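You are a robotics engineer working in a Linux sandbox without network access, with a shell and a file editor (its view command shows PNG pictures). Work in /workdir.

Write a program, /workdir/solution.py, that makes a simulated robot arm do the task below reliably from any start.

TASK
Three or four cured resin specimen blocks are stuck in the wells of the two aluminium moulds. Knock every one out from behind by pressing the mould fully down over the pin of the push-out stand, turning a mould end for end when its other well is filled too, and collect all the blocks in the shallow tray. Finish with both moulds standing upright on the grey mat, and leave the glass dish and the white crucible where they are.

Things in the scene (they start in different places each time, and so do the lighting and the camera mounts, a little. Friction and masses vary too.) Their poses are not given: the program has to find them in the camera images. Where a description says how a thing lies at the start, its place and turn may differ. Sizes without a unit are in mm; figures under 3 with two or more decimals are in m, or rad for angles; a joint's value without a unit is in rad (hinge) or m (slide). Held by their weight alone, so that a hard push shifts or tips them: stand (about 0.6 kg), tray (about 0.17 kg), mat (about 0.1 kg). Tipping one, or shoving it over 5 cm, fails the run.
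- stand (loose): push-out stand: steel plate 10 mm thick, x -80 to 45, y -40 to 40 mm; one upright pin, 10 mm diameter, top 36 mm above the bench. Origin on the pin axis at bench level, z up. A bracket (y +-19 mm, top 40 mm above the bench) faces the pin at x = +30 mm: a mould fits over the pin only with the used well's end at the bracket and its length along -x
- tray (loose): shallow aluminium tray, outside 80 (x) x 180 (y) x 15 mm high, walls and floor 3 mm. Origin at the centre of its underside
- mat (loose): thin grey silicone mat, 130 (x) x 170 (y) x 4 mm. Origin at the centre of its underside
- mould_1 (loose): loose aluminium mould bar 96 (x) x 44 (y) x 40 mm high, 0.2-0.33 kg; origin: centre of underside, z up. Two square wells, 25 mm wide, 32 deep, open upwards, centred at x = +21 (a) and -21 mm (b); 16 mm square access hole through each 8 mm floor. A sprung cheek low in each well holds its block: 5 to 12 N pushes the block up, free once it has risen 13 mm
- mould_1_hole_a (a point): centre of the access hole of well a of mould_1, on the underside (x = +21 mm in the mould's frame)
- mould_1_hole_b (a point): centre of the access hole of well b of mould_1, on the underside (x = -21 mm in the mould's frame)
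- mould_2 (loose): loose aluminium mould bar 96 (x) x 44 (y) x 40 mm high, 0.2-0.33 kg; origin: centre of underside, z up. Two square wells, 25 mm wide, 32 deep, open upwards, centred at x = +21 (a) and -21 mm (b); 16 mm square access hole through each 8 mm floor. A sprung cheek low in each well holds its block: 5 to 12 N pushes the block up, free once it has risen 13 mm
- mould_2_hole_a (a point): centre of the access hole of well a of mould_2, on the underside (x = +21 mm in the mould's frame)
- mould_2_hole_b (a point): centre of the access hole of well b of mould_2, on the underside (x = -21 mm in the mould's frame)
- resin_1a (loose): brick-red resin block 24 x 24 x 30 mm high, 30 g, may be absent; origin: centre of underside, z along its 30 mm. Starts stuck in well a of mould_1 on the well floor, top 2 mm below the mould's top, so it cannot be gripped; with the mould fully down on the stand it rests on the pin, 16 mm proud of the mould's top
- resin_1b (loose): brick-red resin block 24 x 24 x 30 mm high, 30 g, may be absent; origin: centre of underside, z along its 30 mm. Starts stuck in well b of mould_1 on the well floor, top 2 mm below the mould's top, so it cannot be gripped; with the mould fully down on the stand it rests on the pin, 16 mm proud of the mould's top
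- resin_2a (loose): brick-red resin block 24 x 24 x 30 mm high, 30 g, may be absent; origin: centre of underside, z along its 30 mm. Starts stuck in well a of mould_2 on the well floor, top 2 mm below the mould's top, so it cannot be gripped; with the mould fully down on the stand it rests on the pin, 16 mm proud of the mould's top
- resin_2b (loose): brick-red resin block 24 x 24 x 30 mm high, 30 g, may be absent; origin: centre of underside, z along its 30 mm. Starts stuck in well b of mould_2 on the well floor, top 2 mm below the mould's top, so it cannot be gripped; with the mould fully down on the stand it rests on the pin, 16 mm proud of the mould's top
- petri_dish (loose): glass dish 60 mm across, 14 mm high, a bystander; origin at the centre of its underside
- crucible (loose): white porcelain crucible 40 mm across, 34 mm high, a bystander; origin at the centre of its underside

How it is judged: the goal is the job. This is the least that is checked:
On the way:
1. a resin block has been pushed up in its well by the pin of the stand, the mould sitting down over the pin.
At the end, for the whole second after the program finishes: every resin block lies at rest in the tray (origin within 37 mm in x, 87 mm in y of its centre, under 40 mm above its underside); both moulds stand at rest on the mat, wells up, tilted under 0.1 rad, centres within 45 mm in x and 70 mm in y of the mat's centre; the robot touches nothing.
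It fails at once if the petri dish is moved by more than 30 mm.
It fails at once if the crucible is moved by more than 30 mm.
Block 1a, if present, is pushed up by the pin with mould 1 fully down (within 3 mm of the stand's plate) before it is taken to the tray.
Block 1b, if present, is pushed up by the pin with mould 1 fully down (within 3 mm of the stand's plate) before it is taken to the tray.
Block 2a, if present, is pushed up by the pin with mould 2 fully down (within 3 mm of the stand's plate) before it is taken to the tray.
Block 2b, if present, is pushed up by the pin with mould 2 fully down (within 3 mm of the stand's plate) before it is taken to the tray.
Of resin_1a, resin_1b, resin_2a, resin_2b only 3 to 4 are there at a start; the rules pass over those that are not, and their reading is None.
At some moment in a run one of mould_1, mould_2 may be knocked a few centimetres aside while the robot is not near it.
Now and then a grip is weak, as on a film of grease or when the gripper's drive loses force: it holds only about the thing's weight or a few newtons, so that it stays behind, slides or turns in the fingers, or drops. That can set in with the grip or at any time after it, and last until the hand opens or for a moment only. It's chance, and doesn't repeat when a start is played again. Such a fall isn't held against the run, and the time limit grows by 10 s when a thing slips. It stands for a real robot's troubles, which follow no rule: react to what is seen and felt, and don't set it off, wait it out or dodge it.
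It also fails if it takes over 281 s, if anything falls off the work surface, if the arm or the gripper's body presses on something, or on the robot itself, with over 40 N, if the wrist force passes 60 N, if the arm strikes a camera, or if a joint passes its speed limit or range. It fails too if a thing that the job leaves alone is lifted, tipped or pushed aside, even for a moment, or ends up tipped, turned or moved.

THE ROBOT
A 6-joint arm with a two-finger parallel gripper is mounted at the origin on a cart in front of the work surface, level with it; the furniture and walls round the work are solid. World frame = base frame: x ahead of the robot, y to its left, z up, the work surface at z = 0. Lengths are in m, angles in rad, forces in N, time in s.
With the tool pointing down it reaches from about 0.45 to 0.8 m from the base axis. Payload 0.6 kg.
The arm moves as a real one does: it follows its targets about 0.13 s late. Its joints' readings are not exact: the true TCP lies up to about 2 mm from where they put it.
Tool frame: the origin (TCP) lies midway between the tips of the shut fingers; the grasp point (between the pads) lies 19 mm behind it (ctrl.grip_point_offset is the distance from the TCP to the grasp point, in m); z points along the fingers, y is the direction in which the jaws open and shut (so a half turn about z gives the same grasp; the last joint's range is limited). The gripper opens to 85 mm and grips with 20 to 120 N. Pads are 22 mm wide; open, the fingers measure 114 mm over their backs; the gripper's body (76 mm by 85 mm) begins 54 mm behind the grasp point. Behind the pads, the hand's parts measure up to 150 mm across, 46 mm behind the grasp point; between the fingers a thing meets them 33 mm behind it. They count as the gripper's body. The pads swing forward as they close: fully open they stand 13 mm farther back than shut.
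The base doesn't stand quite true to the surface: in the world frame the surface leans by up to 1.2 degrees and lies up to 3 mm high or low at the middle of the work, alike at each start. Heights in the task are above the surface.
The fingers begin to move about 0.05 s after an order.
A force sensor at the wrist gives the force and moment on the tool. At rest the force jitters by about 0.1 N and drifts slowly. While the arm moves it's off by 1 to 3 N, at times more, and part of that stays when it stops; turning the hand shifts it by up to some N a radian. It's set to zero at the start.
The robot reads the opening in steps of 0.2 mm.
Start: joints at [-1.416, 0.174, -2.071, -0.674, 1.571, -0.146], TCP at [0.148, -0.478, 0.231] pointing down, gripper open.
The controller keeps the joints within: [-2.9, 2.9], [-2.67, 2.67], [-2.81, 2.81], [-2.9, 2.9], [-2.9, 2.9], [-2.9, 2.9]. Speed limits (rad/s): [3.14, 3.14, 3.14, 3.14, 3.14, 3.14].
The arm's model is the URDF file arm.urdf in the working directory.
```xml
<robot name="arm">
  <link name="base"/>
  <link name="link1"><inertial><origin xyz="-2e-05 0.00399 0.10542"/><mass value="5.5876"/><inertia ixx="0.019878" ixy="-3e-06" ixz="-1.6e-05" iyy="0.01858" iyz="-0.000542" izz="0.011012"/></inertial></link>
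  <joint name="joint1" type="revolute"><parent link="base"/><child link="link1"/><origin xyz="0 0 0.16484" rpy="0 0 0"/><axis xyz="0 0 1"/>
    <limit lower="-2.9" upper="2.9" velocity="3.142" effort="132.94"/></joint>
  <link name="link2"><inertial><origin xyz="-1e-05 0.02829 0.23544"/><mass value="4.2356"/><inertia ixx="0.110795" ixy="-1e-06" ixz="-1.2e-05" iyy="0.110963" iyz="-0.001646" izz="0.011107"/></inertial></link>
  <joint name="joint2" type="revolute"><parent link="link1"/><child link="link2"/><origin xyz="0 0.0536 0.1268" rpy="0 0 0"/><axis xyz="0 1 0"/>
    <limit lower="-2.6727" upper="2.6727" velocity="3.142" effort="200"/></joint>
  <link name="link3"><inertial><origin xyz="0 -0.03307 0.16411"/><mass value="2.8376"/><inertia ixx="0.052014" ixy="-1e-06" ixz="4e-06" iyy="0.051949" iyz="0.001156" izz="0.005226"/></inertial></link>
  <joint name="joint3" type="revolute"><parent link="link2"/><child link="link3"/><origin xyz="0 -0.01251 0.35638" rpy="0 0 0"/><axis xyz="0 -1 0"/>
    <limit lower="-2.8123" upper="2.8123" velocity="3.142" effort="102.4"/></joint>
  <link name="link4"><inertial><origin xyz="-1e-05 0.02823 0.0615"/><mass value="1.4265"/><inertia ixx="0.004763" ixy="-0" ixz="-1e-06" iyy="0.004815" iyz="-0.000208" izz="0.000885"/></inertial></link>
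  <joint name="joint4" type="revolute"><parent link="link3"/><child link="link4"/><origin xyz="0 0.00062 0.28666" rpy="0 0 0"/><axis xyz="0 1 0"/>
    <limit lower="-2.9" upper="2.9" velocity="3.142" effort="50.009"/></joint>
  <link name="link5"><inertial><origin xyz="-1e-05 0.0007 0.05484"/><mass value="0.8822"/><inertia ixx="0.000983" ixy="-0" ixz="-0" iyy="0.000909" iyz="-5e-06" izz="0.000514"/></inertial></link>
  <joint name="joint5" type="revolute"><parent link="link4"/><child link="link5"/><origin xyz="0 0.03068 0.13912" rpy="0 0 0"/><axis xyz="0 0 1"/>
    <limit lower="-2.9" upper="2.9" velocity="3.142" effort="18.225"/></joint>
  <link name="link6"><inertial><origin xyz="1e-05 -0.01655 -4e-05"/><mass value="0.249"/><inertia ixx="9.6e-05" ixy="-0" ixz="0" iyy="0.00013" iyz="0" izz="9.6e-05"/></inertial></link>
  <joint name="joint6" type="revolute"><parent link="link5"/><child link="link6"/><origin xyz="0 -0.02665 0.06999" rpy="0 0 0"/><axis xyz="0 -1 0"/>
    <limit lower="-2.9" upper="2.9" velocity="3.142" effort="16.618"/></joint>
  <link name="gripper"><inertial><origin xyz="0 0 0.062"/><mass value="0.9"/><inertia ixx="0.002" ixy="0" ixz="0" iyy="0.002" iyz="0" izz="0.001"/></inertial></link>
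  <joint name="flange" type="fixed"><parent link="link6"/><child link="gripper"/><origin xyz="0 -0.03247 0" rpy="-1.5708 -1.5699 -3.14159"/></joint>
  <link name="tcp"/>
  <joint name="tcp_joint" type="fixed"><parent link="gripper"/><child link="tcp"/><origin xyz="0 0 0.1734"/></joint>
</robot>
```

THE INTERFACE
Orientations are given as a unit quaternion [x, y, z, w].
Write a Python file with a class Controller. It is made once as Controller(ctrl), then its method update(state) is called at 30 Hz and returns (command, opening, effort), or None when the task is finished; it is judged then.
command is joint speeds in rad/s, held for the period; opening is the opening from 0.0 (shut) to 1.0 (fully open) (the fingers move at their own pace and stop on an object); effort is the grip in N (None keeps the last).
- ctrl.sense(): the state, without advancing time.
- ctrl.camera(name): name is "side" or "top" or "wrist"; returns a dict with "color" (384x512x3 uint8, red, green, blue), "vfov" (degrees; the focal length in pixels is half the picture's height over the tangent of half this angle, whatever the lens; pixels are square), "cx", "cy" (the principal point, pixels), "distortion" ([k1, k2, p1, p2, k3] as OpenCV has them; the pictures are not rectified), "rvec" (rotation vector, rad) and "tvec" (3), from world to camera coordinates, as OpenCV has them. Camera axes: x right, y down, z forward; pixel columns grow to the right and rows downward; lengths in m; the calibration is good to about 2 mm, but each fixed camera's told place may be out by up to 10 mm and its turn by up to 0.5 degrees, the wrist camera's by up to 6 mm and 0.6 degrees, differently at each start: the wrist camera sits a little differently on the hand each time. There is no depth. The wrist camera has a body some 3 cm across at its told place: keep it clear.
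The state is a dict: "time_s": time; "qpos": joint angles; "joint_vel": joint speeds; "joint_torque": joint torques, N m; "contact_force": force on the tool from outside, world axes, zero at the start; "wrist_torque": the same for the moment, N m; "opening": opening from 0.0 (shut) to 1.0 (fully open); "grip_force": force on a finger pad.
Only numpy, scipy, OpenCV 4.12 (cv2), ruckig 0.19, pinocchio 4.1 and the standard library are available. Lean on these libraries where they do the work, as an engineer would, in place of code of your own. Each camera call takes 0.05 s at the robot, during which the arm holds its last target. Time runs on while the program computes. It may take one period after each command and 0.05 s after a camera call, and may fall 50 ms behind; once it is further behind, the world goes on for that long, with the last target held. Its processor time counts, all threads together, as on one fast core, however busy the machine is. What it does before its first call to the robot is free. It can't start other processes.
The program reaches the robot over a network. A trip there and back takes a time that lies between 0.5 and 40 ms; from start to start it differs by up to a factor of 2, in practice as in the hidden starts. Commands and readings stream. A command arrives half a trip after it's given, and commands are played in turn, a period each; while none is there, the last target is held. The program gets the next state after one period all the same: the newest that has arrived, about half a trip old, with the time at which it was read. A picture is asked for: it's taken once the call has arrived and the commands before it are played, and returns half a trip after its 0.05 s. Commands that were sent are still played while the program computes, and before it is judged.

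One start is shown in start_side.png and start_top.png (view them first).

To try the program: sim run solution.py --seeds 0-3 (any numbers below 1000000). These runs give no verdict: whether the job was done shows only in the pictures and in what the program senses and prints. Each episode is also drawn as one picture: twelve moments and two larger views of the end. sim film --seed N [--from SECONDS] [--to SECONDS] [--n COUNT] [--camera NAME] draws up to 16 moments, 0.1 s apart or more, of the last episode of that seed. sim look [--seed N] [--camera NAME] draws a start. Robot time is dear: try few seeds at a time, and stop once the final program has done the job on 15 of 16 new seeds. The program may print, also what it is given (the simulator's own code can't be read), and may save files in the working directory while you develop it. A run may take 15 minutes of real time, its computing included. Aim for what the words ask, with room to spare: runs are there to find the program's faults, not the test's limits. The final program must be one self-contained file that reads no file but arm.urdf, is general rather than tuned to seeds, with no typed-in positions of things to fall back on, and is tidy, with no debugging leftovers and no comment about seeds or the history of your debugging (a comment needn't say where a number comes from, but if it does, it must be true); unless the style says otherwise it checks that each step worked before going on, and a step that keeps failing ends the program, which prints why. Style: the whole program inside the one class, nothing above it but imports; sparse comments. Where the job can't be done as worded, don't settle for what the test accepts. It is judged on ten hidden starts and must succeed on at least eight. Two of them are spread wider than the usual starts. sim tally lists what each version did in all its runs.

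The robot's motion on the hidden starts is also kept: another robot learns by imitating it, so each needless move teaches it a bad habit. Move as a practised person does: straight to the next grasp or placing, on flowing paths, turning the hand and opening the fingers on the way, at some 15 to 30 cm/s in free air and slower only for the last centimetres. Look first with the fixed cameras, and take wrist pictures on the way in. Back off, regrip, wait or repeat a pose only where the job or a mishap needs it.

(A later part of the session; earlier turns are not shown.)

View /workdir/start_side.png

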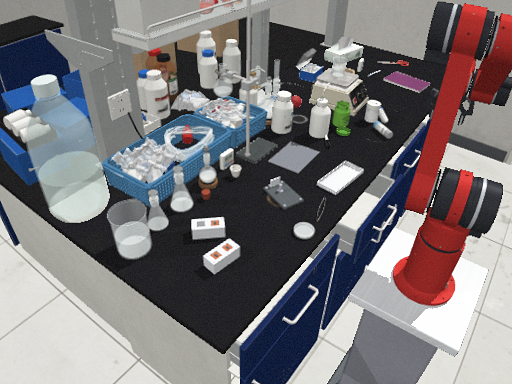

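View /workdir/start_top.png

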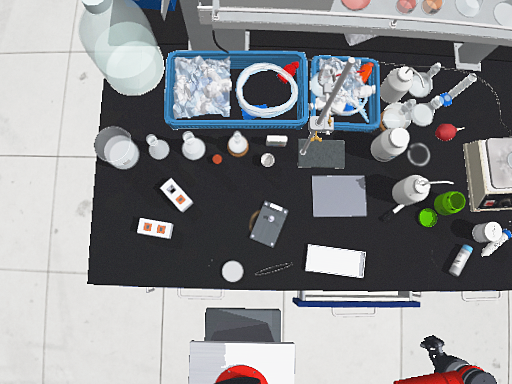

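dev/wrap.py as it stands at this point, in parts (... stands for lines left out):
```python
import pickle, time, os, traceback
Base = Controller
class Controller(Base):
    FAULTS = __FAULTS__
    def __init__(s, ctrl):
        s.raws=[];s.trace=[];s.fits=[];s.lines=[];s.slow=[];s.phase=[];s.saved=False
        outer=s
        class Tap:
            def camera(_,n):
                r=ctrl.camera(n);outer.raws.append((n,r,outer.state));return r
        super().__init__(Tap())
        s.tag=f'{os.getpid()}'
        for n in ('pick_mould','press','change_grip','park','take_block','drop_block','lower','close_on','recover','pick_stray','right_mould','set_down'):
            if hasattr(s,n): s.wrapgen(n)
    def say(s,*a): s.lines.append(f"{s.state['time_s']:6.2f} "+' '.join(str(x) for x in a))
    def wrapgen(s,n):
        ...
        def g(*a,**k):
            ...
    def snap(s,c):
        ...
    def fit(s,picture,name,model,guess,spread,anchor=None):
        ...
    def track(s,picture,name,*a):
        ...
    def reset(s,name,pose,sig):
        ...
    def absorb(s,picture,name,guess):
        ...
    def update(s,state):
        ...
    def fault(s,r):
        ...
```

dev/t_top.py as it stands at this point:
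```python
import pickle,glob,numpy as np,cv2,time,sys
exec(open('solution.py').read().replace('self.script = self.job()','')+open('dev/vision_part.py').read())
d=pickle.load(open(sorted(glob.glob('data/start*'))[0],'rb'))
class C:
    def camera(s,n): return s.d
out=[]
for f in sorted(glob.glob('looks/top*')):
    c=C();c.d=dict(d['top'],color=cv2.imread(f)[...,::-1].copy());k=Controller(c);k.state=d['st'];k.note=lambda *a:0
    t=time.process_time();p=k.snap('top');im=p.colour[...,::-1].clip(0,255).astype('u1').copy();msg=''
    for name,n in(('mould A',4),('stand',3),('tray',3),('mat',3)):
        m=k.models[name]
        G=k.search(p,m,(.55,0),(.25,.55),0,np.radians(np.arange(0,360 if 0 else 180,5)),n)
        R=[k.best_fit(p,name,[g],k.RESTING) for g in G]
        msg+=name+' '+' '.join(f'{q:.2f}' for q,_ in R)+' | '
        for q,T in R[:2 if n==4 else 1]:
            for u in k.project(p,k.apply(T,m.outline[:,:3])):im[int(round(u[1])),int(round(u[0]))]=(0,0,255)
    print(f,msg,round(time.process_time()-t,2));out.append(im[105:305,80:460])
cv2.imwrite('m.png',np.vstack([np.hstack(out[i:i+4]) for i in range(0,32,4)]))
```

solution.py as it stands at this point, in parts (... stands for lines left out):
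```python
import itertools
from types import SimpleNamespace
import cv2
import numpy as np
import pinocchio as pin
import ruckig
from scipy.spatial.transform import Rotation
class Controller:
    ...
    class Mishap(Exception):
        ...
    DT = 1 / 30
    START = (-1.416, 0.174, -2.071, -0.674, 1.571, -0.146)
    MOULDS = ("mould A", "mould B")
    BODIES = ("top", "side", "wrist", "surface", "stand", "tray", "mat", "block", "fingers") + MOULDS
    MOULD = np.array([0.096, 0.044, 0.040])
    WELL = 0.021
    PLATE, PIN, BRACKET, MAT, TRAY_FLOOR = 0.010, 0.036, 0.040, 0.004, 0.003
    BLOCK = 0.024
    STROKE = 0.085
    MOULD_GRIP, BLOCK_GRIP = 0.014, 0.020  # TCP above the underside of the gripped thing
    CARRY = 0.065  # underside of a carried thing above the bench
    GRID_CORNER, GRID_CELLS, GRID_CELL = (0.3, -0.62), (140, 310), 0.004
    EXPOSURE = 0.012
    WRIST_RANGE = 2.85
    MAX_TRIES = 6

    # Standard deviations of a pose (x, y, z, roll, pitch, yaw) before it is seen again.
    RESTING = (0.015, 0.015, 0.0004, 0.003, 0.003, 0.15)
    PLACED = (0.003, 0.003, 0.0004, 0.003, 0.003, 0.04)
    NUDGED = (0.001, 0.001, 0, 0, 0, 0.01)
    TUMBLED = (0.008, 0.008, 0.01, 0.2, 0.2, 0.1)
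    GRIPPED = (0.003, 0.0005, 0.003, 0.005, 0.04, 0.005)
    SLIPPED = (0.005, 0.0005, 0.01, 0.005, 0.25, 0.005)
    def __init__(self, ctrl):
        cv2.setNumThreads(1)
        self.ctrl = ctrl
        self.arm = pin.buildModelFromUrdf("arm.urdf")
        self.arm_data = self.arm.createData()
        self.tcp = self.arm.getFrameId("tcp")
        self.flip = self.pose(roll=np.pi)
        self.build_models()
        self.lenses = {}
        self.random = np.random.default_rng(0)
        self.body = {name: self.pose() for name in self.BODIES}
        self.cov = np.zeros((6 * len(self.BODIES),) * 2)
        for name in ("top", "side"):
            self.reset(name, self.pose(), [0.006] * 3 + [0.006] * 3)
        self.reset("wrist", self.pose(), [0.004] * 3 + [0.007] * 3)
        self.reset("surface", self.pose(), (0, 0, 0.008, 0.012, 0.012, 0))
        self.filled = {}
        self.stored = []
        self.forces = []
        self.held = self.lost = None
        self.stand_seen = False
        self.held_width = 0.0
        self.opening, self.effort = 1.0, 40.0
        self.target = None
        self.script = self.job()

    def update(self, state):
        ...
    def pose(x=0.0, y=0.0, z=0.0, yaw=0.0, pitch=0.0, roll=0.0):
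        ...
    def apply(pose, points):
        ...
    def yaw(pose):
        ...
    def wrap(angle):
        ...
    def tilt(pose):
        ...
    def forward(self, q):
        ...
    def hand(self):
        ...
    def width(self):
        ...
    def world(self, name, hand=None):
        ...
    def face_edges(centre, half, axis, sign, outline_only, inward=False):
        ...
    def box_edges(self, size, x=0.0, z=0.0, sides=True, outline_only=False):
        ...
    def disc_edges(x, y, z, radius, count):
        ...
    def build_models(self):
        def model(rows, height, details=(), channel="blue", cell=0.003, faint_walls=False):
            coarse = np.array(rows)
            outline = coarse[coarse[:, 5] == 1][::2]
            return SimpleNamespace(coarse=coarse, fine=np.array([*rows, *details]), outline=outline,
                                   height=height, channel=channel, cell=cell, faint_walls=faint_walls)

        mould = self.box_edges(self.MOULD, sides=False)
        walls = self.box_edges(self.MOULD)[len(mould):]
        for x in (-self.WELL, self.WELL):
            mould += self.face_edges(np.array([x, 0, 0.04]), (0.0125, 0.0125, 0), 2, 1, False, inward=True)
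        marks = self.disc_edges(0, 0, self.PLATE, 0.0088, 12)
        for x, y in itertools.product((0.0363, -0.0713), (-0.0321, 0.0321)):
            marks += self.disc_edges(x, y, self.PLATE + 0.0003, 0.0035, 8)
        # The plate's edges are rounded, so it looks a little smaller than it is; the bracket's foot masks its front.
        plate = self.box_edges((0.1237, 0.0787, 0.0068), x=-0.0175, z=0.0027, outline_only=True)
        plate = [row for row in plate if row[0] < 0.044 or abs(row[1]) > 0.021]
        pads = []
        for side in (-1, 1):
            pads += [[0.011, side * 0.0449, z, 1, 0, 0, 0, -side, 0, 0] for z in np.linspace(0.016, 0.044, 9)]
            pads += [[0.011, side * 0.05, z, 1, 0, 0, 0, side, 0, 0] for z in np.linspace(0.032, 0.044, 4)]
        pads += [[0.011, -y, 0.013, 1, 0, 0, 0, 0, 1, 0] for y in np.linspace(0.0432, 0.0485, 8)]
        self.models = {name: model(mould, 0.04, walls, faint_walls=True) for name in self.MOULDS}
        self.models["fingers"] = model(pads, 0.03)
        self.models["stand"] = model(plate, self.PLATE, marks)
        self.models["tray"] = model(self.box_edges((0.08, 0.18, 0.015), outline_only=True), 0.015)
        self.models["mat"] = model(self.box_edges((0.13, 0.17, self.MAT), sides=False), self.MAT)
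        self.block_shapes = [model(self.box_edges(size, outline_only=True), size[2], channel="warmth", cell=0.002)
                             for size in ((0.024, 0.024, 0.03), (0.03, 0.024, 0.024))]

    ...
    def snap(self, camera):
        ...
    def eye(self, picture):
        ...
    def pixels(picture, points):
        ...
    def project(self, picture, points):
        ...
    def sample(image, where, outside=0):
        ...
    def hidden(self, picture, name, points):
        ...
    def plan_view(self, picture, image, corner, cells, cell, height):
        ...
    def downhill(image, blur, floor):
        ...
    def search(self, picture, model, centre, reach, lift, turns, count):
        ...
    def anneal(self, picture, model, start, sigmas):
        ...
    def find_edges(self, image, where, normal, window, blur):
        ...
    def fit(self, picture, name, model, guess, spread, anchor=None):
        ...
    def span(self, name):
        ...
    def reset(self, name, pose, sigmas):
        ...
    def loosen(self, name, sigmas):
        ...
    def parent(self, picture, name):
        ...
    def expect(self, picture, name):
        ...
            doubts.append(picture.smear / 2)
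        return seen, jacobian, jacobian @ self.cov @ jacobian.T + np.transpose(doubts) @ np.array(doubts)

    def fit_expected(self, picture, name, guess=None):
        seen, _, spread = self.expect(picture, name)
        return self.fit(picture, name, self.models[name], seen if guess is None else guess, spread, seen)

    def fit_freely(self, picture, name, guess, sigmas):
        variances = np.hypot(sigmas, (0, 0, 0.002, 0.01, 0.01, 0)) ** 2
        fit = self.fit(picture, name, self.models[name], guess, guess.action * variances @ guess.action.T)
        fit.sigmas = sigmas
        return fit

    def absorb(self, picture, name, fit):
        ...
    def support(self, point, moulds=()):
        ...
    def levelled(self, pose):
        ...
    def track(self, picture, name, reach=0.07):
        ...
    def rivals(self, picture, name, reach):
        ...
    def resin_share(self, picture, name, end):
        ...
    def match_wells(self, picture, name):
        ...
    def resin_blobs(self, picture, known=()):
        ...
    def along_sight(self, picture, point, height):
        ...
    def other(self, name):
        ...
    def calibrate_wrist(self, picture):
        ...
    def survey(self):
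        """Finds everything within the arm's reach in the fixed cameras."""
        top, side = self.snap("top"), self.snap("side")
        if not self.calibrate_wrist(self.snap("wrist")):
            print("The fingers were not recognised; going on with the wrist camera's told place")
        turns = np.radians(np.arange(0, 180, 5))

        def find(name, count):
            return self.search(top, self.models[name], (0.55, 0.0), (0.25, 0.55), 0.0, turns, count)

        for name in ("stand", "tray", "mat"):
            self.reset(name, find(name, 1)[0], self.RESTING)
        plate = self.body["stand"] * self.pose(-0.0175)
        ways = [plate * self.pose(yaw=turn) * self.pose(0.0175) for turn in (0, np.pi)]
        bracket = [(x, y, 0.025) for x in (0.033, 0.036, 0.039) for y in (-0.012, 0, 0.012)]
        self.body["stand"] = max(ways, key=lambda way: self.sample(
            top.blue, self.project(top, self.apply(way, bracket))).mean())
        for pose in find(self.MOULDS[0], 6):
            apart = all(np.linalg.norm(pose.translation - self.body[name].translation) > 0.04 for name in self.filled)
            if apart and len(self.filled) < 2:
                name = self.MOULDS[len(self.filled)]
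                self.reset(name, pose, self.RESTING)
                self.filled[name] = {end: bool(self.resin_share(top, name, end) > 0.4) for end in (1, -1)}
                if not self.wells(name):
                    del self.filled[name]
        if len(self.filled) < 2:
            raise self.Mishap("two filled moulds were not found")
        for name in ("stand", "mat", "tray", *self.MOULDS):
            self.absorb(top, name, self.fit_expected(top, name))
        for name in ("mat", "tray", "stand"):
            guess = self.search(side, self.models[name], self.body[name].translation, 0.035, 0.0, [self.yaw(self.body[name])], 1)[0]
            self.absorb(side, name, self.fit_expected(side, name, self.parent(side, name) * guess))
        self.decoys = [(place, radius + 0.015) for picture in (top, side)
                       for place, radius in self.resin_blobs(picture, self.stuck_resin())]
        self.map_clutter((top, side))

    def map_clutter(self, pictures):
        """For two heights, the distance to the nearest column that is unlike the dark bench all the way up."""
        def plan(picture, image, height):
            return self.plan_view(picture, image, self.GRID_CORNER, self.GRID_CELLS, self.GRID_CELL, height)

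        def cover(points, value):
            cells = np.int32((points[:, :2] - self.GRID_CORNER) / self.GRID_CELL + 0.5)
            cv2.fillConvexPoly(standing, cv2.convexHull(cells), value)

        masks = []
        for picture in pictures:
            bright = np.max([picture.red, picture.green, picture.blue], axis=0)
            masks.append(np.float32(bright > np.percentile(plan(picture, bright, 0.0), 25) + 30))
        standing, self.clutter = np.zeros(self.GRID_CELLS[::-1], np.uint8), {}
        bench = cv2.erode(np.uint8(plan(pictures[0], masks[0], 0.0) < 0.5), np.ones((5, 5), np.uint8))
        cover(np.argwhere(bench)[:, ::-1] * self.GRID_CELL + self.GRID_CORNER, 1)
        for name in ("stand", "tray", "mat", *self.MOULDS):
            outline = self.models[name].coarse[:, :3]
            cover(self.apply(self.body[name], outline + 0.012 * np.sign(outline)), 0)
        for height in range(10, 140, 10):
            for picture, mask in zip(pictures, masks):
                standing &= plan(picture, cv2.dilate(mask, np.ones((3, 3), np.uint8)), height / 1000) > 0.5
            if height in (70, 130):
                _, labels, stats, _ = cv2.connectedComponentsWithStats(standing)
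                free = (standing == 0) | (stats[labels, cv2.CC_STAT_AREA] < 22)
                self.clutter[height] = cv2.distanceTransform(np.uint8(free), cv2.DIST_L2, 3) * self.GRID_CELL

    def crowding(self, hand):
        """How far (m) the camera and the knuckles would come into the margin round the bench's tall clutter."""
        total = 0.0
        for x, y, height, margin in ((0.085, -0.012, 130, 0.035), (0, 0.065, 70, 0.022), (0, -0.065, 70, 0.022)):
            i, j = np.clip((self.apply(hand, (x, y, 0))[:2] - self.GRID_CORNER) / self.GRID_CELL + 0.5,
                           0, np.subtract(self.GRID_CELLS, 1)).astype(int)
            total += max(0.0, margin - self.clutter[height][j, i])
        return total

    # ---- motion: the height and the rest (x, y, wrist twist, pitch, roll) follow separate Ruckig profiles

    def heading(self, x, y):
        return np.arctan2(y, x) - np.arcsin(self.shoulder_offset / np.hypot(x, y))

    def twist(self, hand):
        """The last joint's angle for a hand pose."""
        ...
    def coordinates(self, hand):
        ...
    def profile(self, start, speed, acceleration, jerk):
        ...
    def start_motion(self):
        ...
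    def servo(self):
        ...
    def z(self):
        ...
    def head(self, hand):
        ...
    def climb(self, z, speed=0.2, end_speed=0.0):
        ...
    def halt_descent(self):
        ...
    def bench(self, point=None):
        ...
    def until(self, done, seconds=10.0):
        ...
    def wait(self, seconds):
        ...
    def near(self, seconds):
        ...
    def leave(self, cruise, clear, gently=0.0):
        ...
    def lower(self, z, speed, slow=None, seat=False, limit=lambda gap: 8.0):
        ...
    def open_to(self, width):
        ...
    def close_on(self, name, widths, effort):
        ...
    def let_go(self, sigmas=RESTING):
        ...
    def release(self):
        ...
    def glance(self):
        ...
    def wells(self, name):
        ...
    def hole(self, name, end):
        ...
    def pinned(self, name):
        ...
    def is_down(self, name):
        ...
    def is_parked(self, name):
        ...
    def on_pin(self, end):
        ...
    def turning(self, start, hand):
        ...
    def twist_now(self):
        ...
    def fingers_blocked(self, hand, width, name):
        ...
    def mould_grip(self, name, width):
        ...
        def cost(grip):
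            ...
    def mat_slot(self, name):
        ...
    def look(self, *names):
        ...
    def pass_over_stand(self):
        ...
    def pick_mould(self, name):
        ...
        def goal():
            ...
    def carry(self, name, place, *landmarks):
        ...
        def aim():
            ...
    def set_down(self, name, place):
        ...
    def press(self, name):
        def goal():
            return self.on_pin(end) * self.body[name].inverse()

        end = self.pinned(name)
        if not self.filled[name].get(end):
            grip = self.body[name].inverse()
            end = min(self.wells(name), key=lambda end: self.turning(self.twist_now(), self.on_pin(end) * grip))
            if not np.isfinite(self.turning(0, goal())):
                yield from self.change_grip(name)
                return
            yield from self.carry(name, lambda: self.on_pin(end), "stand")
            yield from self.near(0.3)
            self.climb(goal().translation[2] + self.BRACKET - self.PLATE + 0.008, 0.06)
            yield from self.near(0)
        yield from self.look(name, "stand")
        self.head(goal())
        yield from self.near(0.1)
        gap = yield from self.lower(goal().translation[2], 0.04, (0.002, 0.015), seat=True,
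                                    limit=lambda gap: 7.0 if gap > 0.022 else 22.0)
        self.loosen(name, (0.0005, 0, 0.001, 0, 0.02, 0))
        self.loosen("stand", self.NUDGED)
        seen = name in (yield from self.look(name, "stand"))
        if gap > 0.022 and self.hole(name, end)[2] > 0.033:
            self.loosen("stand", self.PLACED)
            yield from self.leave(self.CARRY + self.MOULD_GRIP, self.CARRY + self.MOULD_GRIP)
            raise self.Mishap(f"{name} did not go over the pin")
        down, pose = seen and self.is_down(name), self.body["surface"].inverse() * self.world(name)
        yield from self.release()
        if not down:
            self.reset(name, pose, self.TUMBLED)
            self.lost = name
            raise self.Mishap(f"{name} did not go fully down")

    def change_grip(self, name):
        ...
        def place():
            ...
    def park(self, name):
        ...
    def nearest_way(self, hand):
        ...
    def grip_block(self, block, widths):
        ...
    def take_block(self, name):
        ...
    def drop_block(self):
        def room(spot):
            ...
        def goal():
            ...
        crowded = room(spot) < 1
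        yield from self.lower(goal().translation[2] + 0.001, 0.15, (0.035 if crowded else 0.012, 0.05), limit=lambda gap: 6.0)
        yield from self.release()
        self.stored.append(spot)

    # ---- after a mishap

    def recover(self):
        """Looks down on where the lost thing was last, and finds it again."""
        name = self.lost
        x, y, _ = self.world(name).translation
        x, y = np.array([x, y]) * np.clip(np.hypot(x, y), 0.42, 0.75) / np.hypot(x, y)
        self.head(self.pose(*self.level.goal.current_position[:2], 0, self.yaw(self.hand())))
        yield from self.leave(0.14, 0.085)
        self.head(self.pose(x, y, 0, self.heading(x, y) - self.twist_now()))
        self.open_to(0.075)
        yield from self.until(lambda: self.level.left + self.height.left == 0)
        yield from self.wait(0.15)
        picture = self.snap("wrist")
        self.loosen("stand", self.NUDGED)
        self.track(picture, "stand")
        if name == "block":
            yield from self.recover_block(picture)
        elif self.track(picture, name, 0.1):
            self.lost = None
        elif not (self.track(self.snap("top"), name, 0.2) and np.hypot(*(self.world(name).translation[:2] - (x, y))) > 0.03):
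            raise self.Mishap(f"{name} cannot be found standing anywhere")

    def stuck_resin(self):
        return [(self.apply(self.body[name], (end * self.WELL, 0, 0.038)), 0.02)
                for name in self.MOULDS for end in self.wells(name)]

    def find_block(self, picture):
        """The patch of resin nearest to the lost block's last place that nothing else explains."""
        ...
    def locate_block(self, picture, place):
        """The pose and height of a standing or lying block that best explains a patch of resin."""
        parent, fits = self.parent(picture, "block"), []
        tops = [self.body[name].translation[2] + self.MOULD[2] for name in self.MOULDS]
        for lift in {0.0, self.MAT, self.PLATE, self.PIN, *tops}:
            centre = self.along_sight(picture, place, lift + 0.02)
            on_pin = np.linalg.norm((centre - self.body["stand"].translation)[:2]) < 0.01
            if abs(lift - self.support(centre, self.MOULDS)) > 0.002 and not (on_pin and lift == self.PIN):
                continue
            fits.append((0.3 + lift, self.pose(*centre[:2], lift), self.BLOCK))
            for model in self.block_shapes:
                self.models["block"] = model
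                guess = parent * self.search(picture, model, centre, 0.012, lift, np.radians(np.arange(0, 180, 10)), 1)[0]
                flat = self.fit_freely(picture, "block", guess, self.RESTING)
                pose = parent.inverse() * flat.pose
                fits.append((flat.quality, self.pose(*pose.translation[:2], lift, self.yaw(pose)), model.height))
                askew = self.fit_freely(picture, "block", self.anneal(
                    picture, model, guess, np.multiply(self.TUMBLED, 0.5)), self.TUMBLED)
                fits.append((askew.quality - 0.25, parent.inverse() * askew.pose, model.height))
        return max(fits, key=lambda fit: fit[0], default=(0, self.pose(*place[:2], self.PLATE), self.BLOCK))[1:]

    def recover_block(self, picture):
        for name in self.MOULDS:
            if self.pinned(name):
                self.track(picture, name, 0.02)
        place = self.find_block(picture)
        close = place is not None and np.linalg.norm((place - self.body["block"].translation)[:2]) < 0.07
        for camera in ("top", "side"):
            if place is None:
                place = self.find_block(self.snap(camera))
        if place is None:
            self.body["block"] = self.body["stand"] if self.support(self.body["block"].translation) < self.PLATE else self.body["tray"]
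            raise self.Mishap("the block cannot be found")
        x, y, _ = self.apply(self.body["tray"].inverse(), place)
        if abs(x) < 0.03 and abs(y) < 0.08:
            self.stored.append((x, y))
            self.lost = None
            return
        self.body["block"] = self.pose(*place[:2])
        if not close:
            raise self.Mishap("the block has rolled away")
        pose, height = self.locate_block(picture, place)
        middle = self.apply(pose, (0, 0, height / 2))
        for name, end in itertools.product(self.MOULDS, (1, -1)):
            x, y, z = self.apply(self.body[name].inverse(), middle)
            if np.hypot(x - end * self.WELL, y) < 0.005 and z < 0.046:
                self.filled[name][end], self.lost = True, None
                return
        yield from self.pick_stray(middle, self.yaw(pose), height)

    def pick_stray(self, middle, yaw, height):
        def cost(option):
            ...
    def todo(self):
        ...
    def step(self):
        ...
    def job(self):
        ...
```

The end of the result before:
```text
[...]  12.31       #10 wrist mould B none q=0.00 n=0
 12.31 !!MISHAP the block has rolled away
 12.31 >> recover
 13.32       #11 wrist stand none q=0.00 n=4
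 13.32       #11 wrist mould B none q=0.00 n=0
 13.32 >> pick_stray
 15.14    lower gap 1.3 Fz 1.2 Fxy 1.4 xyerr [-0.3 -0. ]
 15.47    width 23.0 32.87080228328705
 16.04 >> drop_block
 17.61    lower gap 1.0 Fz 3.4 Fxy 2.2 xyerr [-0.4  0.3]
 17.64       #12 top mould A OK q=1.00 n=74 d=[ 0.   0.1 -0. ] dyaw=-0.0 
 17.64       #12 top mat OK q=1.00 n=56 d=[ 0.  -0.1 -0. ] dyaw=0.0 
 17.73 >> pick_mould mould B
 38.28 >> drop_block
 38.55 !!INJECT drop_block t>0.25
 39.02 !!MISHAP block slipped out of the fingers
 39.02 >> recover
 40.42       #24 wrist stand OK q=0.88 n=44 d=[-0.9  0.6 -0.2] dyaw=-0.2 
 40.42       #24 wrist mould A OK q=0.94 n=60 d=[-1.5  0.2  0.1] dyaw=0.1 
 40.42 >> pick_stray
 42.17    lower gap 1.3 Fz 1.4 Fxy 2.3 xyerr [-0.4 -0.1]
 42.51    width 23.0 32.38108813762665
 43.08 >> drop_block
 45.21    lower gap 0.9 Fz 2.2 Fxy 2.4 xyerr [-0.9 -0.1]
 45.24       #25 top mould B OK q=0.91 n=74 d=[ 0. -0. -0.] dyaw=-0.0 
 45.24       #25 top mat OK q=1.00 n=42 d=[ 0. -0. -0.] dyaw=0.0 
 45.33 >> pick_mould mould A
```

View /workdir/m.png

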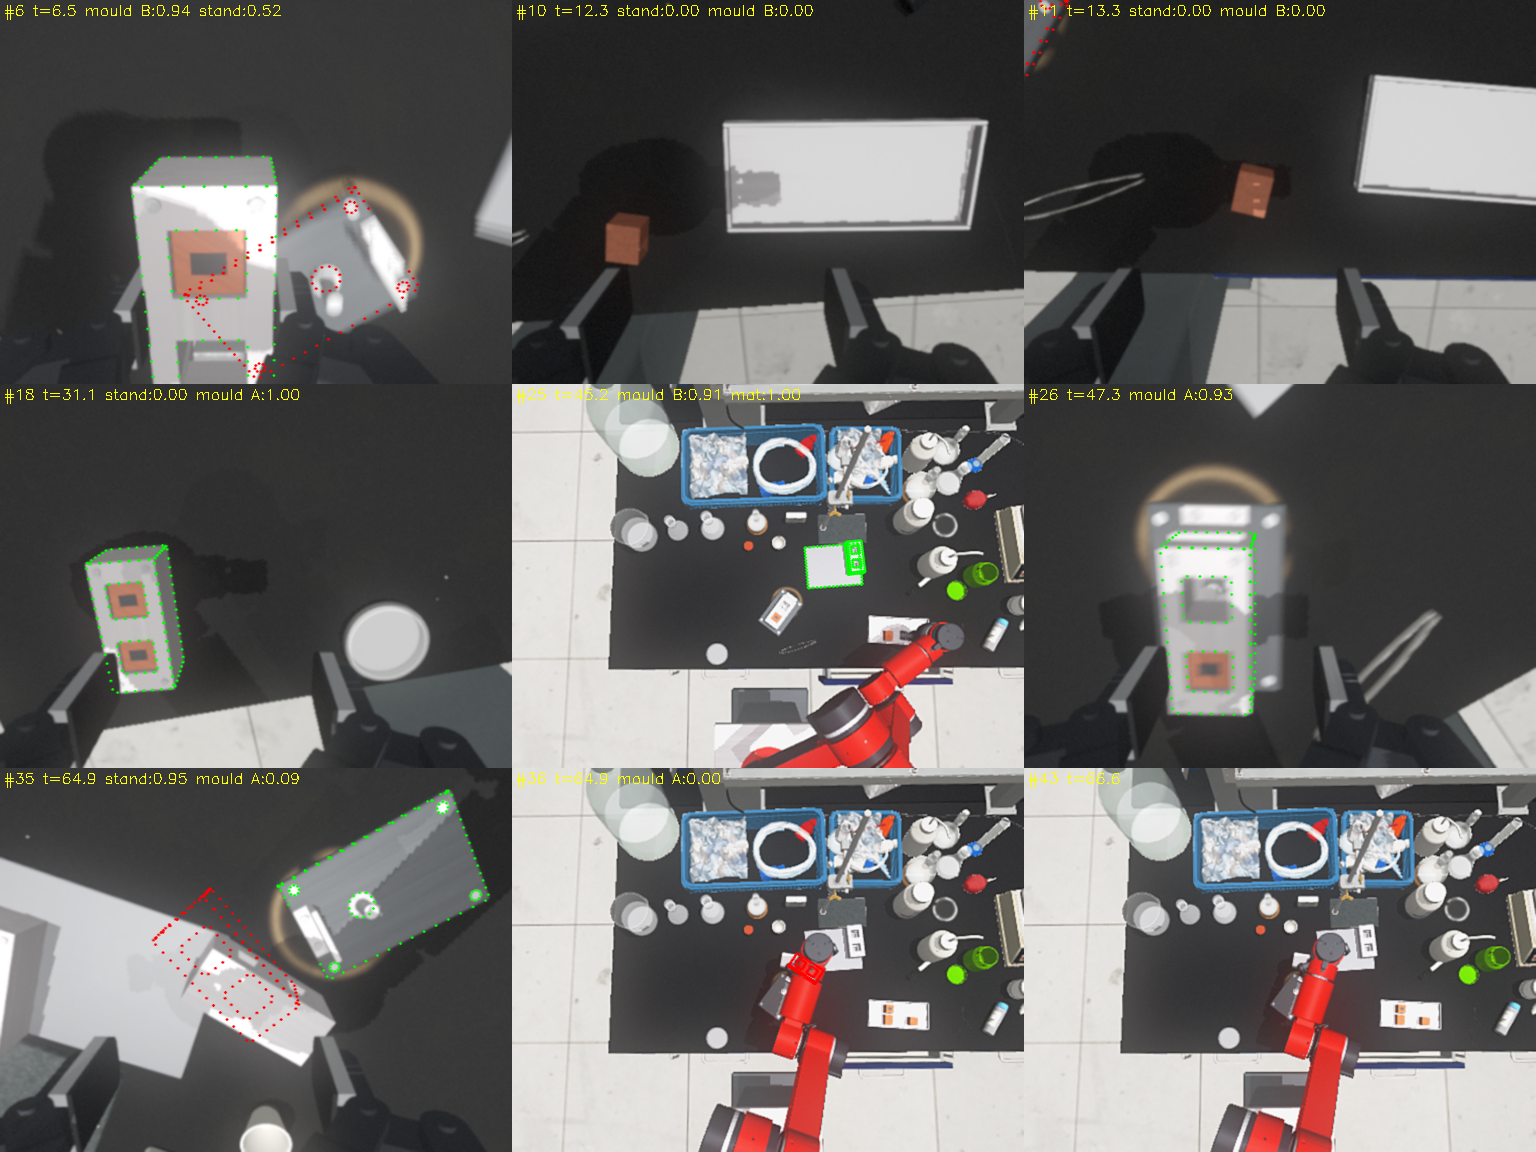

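```bash
cd /workdir; python - <<'E'
exec(open('/workdir/dev/ed.py').read())
rep("    CARRY = 0.065","    CARRY = 0.062")
rep("MAX_TRIES = 6","MAX_TRIES = 8")
rep('''        def model(rows, height, details=(), channel="blue", cell=0.003, faint_walls=False):
            coarse = np.array(rows)
            outline = coarse[coarse[:, 5] == 1][::2]
''','''        def model(rows, height, details=(), channel="blue", cell=0.003, faint_walls=False):
            coarse = np.array(rows)
            outline = coarse[coarse[:, 5] == 1][::2]
''')
between('''        mould = self.box_edges(self.MOULD, sides=False)''','        marks = self.disc','''        def mould(size, opening):
            top = self.box_edges(size, sides=False)
            walls = self.box_edges(size)[len(top):]
            for x in (-self.WELL, self.WELL) if opening else ():
                top += self.face_edges(np.array([x, 0, size[2]]), (opening / 2, opening / 2, 0), 2, 1, False, inward=True)
            return model(top, size[2], walls, faint_walls=True)

''')
rep("{name: model(mould, 0.04, walls, faint_walls=True) for name in self.MOULDS}","{name: mould(self.MOULD, 0.025) for name in self.MOULDS}\n        self.on_side, self.upside_down = mould(self.MOULD[[0, 2, 1]], 0), mould(self.MOULD, 0.016)")
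rep('''    def fit_freely(self, picture, name, guess, sigmas):''','''    def fit_freely(self, picture, name, guess, sigmas, model=None):''')
rep("self.fit(picture, name, self.models[name], guess, guess.action","self.fit(picture, name, model or self.models[name], guess, guess.action")
rep('''                self.models["block"] = model
''','')
rep('''"block", guess, self.RESTING)''','''"block", guess, self.RESTING, model)''')
rep('''0.5)), self.TUMBLED)''','''0.5)), self.TUMBLED, model)''')
between('''        for name in ("stand", "tray", "mat"):
            self.reset(name, find''','        for pose in find(self.MOULDS[0]','''        def likeness(stand):
            bracket, plate = (self.sample(top.blue, self.project(top, self.apply(stand, list(itertools.product(
                xs, (-0.012, 0, 0.012), [z]))))).mean() for xs, z in (((0.033, 0.036, 0.039), 0.025), ((-0.06, -0.03), 0.01)))
            fit = self.fit_freely(top, "stand", self.parent(top, "stand") * stand, self.RESTING)
            return fit.quality + np.clip((bracket - plate) / 100, -1, 0.6)

        for name in ("tray", "mat"):
            self.reset(name, find(name, 1)[0], self.RESTING)
        about_plate = self.pose(-0.035, yaw=np.pi)
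        self.reset("stand", max((way for pose in find("stand", 10) for way in (pose, pose * about_plate)), key=likeness),
                   self.RESTING)
''')
rep('''        yield from self.look(name, "stand")
        self.head(goal())
        yield from self.near(0.1)
''','''        if "stand" in (yield from self.look(name, "stand")):
            self.stand_seen = True
        if not self.stand_seen:
            raise self.Mishap("the stand is not where it was expected")
        self.head(goal())
        yield from self.near(0.1)
''')
rep('''            if height in (70, 130):''','''            if height in (10, 70, 130):''')
rep('''    def crowding(self, hand):''','''    def clearance(self, point, height):
        i, j = np.clip((point[:2] - self.GRID_CORNER) / self.GRID_CELL + 0.5, 0, np.subtract(self.GRID_CELLS, 1)).astype(int)
        return self.clutter[height][j, i]

    def crowding(self, hand):''')
between('''        total = 0.0
''','    # ---- motion','''        parts = ((0.085, -0.012, 130, 0.035), (0, 0.065, 70, 0.022), (0, -0.065, 70, 0.022))
        return sum(max(0.0, margin - self.clearance(self.apply(hand, (x, y, 0)), height)) for x, y, height, margin in parts)

''')
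rep("For two heights, the","For three heights (mm), the")
rep('''        for name in ("stand", "tray", "mat", *self.MOULDS):
            outline''','''        self.bench_outline = cv2.convexHull(np.float32(np.argwhere(bench)[:, ::-1] * self.GRID_CELL + self.GRID_CORNER))
        cover(self.bench_outline[:, 0], 1)
        for name in ("stand", "tray", "mat", *self.MOULDS):
            outline''')
rep('''        cover(np.argwhere(bench)[:, ::-1] * self.GRID_CELL + self.GRID_CORNER, 1)
''','')
between('    def recover(self):','    def stuck_resin(','''    def look_down(self, point, twist):
        """Takes a wrist picture from well above a point."""
        x, y = point[:2] * np.clip(np.hypot(*point[:2]), 0.42, 0.72) / np.hypot(*point[:2])
        yield from self.leave(0.14, 0.085)
        self.head(self.pose(x, y, 0, self.heading(x, y) - twist))
        self.open_to(self.STROKE)
        yield from self.until(lambda: self.level.left + self.height.left == 0)
        yield from self.wait(0.15)
        return self.snap("wrist")

    def recover(self):
        """Looks down on where the lost thing was last, and finds it again."""
        name, twist = self.lost, self.twist_now()
        if self.unseen:
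            twist -= np.copysign(1.5, twist)
        self.unseen = False
        last = self.world(name).translation
        self.head(self.hand())
        picture = yield from self.look_down(last, twist)
        self.loosen("stand", self.NUDGED)
        self.track(picture, "stand")
        if name == "block":
            yield from self.recover_block(picture)
            return
        if self.track(picture, name, 0.1):
            self.lost = None
            return
        model, pose = self.find_overturned(picture, name, 0.1)
        if model:
            yield from self.roll_over(name, model, pose)
            raise self.Mishap(f"{name} had fallen over")
        self.unseen = True
        self.track(self.snap("top"), name, 0.25)
        raise self.Mishap(f"{name} cannot be found")

    def find_overturned(self, picture, name, reach):
        """The model and the level pose of a mould on its side or upside down; Nones if there is none."""
        parent, found = self.parent(picture, name), [(0.65, None, None)]
        other = self.body[self.other(name)].translation
        for model, bonus in ((self.on_side, 0.0), (self.upside_down, 0.1)):
            for guess in self.search(picture, model, self.body[name].translation, reach, 0.0, np.radians(np.arange(0, 180, 6)), 3):
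                if np.linalg.norm(guess.translation - other) > 0.035:
                    start = parent * self.levelled(guess)
                    for start, sigmas in ((start, self.RESTING), (self.anneal(picture, model, start, self.TUMBLED), self.TUMBLED)):
                        fit = self.fit_freely(picture, name, start, sigmas, model)
                        found.append((fit.quality + bonus - 0.1 * (sigmas is self.TUMBLED), model, parent.inverse() * fit.pose))
        return max(found, key=lambda option: option[0])[1:]

    def wells_side(self, name, pose):
        """Views one flank of a mould on its side. Returns the pose anew, and the sign of the y that the wells face."""
        side = min((1, -1), key=lambda side: self.turning(self.twist_now(), pose * self.pose(yaw=side * np.pi / 2)))
        view = self.body["surface"] * pose * self.pose(0, side * 0.04, 0, side * np.pi / 2)
        picture = yield from self.look_down(view.translation, self.twist(view))
        parent = self.parent(picture, name)
        fit = self.fit_freely(picture, name, parent * pose, self.TUMBLED, self.on_side)
        pose = parent.inverse() * fit.pose if fit.quality > 0.6 else pose

        def rims(half):
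            points = [(well + edge + step, side * 0.02, z) for step in (-0.0015, 0.0015) for well in (-self.WELL, self.WELL)
                      for edge in (-half, half) for z in (0.018, 0.022, 0.026)]
            grey = self.sample(picture.blue, self.project(picture, self.apply(self.body["surface"] * pose, points)))
            return np.abs(np.subtract(*np.split(grey, 2))).mean()

        return pose, side if rims(0.0125) > rims(0.008) else -side

    def free_place(self, name, side):
        """A level pose with room for the hand to lean towards the given side (in y)."""
        things = [(self.body[self.other(name)], 0.055), (self.body["stand"] * self.pose(-0.0175), 0.075),
                  (self.body["mat"], 0.1), (self.body["tray"], 0.1)]

        def room(place):
            points = self.apply(place, [(0, side * y, 0) for y in (-0.03, 0.02, 0.07, 0.12)])
            gaps = [self.clearance(point, 10) for point in points]
            gaps += [np.linalg.norm(point - pose.translation) - radius for point in points for pose, radius in things]
            gaps.append(cv2.pointPolygonTest(self.bench_outline, tuple(place.translation[:2]), True) - 0.04)
            return min(*gaps, 0.07) - 0.02 * np.linalg.norm(place.translation - self.hand().translation)

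        spots = [(r * np.cos(a), r * np.sin(a)) for r in (0.46, 0.5, 0.54, 0.58) for a in np.radians(np.arange(-60, 61, 3))]
        return max((self.pose(x, y, 0, self.heading(x, y)) for x, y in spots), key=room)

    def roll_over(self, name, model, pose):
        """Gives a fallen mould a quarter turn: leans it past its tipping point on free bench and lets it drop."""
        facing = 1
        if model is self.on_side:
            pose, facing = yield from self.wells_side(name, pose)
        self.reset(name, self.levelled(pose), self.RESTING)
        grips = [self.pose(x, 0, model.height - 0.018, yaw) for x in (0, -0.012, 0.012, -0.025, 0.025) for yaw in (0, np.pi)]
        lying = self.body["surface"] * pose

        def cost(grip):
            hand = lying * grip
            return (self.turning(self.twist_now(), hand) + 300 * self.crowding(hand) + 200 * abs(grip.translation[0])
                    + 30 * self.fingers_blocked(hand, 0.066, name))

        grip = min(grips, key=cost)
        self.head(lying * grip)
        self.open_to(0.066)
        self.climb((lying * grip).translation[2] + 0.05)
        yield from self.near(0)
        if (yield from self.lower((lying * grip).translation[2], 0.06)) > 0.008:
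            return
        yield from self.close_on(name, (0.035, 0.048), 70.0)
        self.body[name] = grip.inverse()
        facing *= np.sign(grip.rotation[0, 0])
        place = self.body["surface"] * self.free_place(name, -facing)
        edge = self.pose(-grip.translation[0] * grip.rotation[0, 0], -facing * self.held_width / 2, -grip.translation[2])
        goal = place * self.pose(0, -facing * 0.02, 0.004, roll=facing * np.radians(56)) * edge.inverse()
        yield from self.leave(0.09, 0.07)
        self.head(self.pose(*goal.translation[:2], 0, self.yaw(goal)))
        yield from self.near(0.3)
        self.head(goal)
        yield from self.near(0.2)
        yield from self.lower(goal.translation[2], 0.08, (0.012, 0.025), limit=lambda gap: 6.0)
        self.held = None
        self.reset(name, self.levelled(self.body["surface"].inverse() * place * self.pose(0, -facing * 0.04)), self.RESTING)
        self.open_to(self.held_width + 0.016)
        self.climb(self.z() + 0.005)
        yield from self.wait(0.15)
        self.head(place * self.pose(0, -facing * 0.05) * place.inverse() * goal)
        yield from self.near(0)
        self.head(self.pose(*self.level.goal.target_position[:2], 0, self.yaw(goal)))
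        yield from self.leave(0.14, 0.1)

''')
rep("self.stand_seen = False","self.stand_seen = self.unseen = False")
between('''            self.body["block"] = self.body["stand"] if''','''            raise self.Mishap("the block cannot be found")''','''            self.unseen = True
            self.body["block"] = max(self.body["stand"], self.body["tray"], key=lambda pose: np.linalg.norm(
                pose.translation - self.body["block"].translation))
''')
save()
w=open('/workdir/dev/wrap.py').read().replace("'right_mould'","'roll_over'");open('/workdir/dev/wrap.py','w').write(w)
E
cat > dev/t_roll.py <<'E'
import pickle,sys,numpy as np,cv2
exec(open('/workdir/solution.py').read());np.set_printoptions(precision=3,suppress=True,linewidth=200)
raws,trace,fits=pickle.load(open(f'/workdir/data/run_2572.pkl','rb'))
class C:
    r=None
    def camera(s,n):return s.r or [r for r in raws if r[0]==n][0][1]
c=C();k=Controller(c);k.state=raws[0][2];k.survey();k.start_motion()
b,cov,held,filled=[f for f in fits if f[0]==35][-1][5];k.body={a:pin.SE3(v) for a,v in b.items()};k.cov=cov;k.filled=filled
_,c.r,k.state=raws[35];p=k.snap('wrist');m,T=k.find_overturned(p,'mould A',.1);print(m and m.height,T and (T.translation,np.degrees(pin.rpy.matrixToRpy(T.rotation))))
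for facing in(1,-1):
    place=k.free_place('mould A',-facing);edge=k.pose(0,-facing*.02,-.026)
    goal=place*k.pose(0,-facing*.02,.004,roll=facing*np.radians(56))*edge.inverse()
    print(place.translation,goal.translation,'hand z',goal.rotation[:,2],'well normal',goal.rotation@[0,facing,0])
    k.start_motion();k.head(k.pose(*goal.translation[:2],0,k.yaw(goal)));k.climb(.09)
    for i in range(300):
        if i==150:k.head(goal);k.climb(goal.translation[2])
        k.servo()
    k.forward(k.target);print(k.target,[k.arm_data.oMi[j].translation for j in(3,4,5,6)])
E
python dev/t_roll.py
cat > dev/t_top.py <<'E'
import pickle,glob,numpy as np,cv2,time,sys
exec(open('solution.py').read())
d=pickle.load(open(sorted(glob.glob('data/start*'))[0],'rb'))
class C:
    def camera(s,n): return s.d if n=='top' else d[n]
out=[]
for f in sorted(glob.glob('looks/top*')):
    c=C();c.d=dict(d['top'],color=cv2.imread(f)[...,::-1].copy());k=Controller(c);k.state=d['st']
    k.survey();p=k.snap('top');im=cv2.merge([p.blue,p.green,p.red]).clip(0,255).astype('u1')
    for name,col in(('mould A',(0,0,255)),('mould B',(0,0,255)),('stand',(0,255,0)),('tray',(255,0,0)),('mat',(255,0,255))):
        for u in k.project(p,k.apply(k.world(name),k.models[name].outline[:,:3])):cv2.circle(im,(int(round(u[0])),int(round(u[1]))),1,col,-1)
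    cv2.circle(im,tuple(k.project(p,k.apply(k.world('stand'),[(.06,0,0)]))[0].astype(int)),3,(0,255,255),-1)
    cv2.putText(im,str(sum(len(k.wells(n)) for n in k.MOULDS)),(420,295),0,.6,(0,0,255),2)
    out.append(im[105:305,80:460])
cv2.imwrite('m.png',np.vstack([np.hstack(out[i:i+4]) for i in range(0,len(out),4)]))
E
python dev/t_top.py
```

View /workdir/m.png

```text
0.044 (array([ 0.581, -0.091, -0.   ]), array([-0.264,  0.373, 81.102]))
[0.541 0.208 0.   ] [0.549 0.178 0.035] hand z [ 0.198 -0.805  0.559] well normal [-0.134  0.543  0.829]
[-0.137  0.877 -1.782 -0.588  2.45  -0.619] [array([0.277, 0.003, 0.519]), array([ 0.409, -0.014,  0.266]), array([ 0.534, -0.   ,  0.199]), array([0.59 , 0.013, 0.15 ])]
[0.567 0.121 0.   ] [0.565 0.151 0.035] hand z [-0.07   0.826  0.559] well normal [ 0.047 -0.557  0.829]
[ 0.447  0.959 -1.565 -0.47   0.684  0.595] [array([0.245, 0.163, 0.496]), array([0.395, 0.235, 0.262]), array([0.493, 0.316, 0.198]), array([0.55 , 0.321, 0.15 ])]
```

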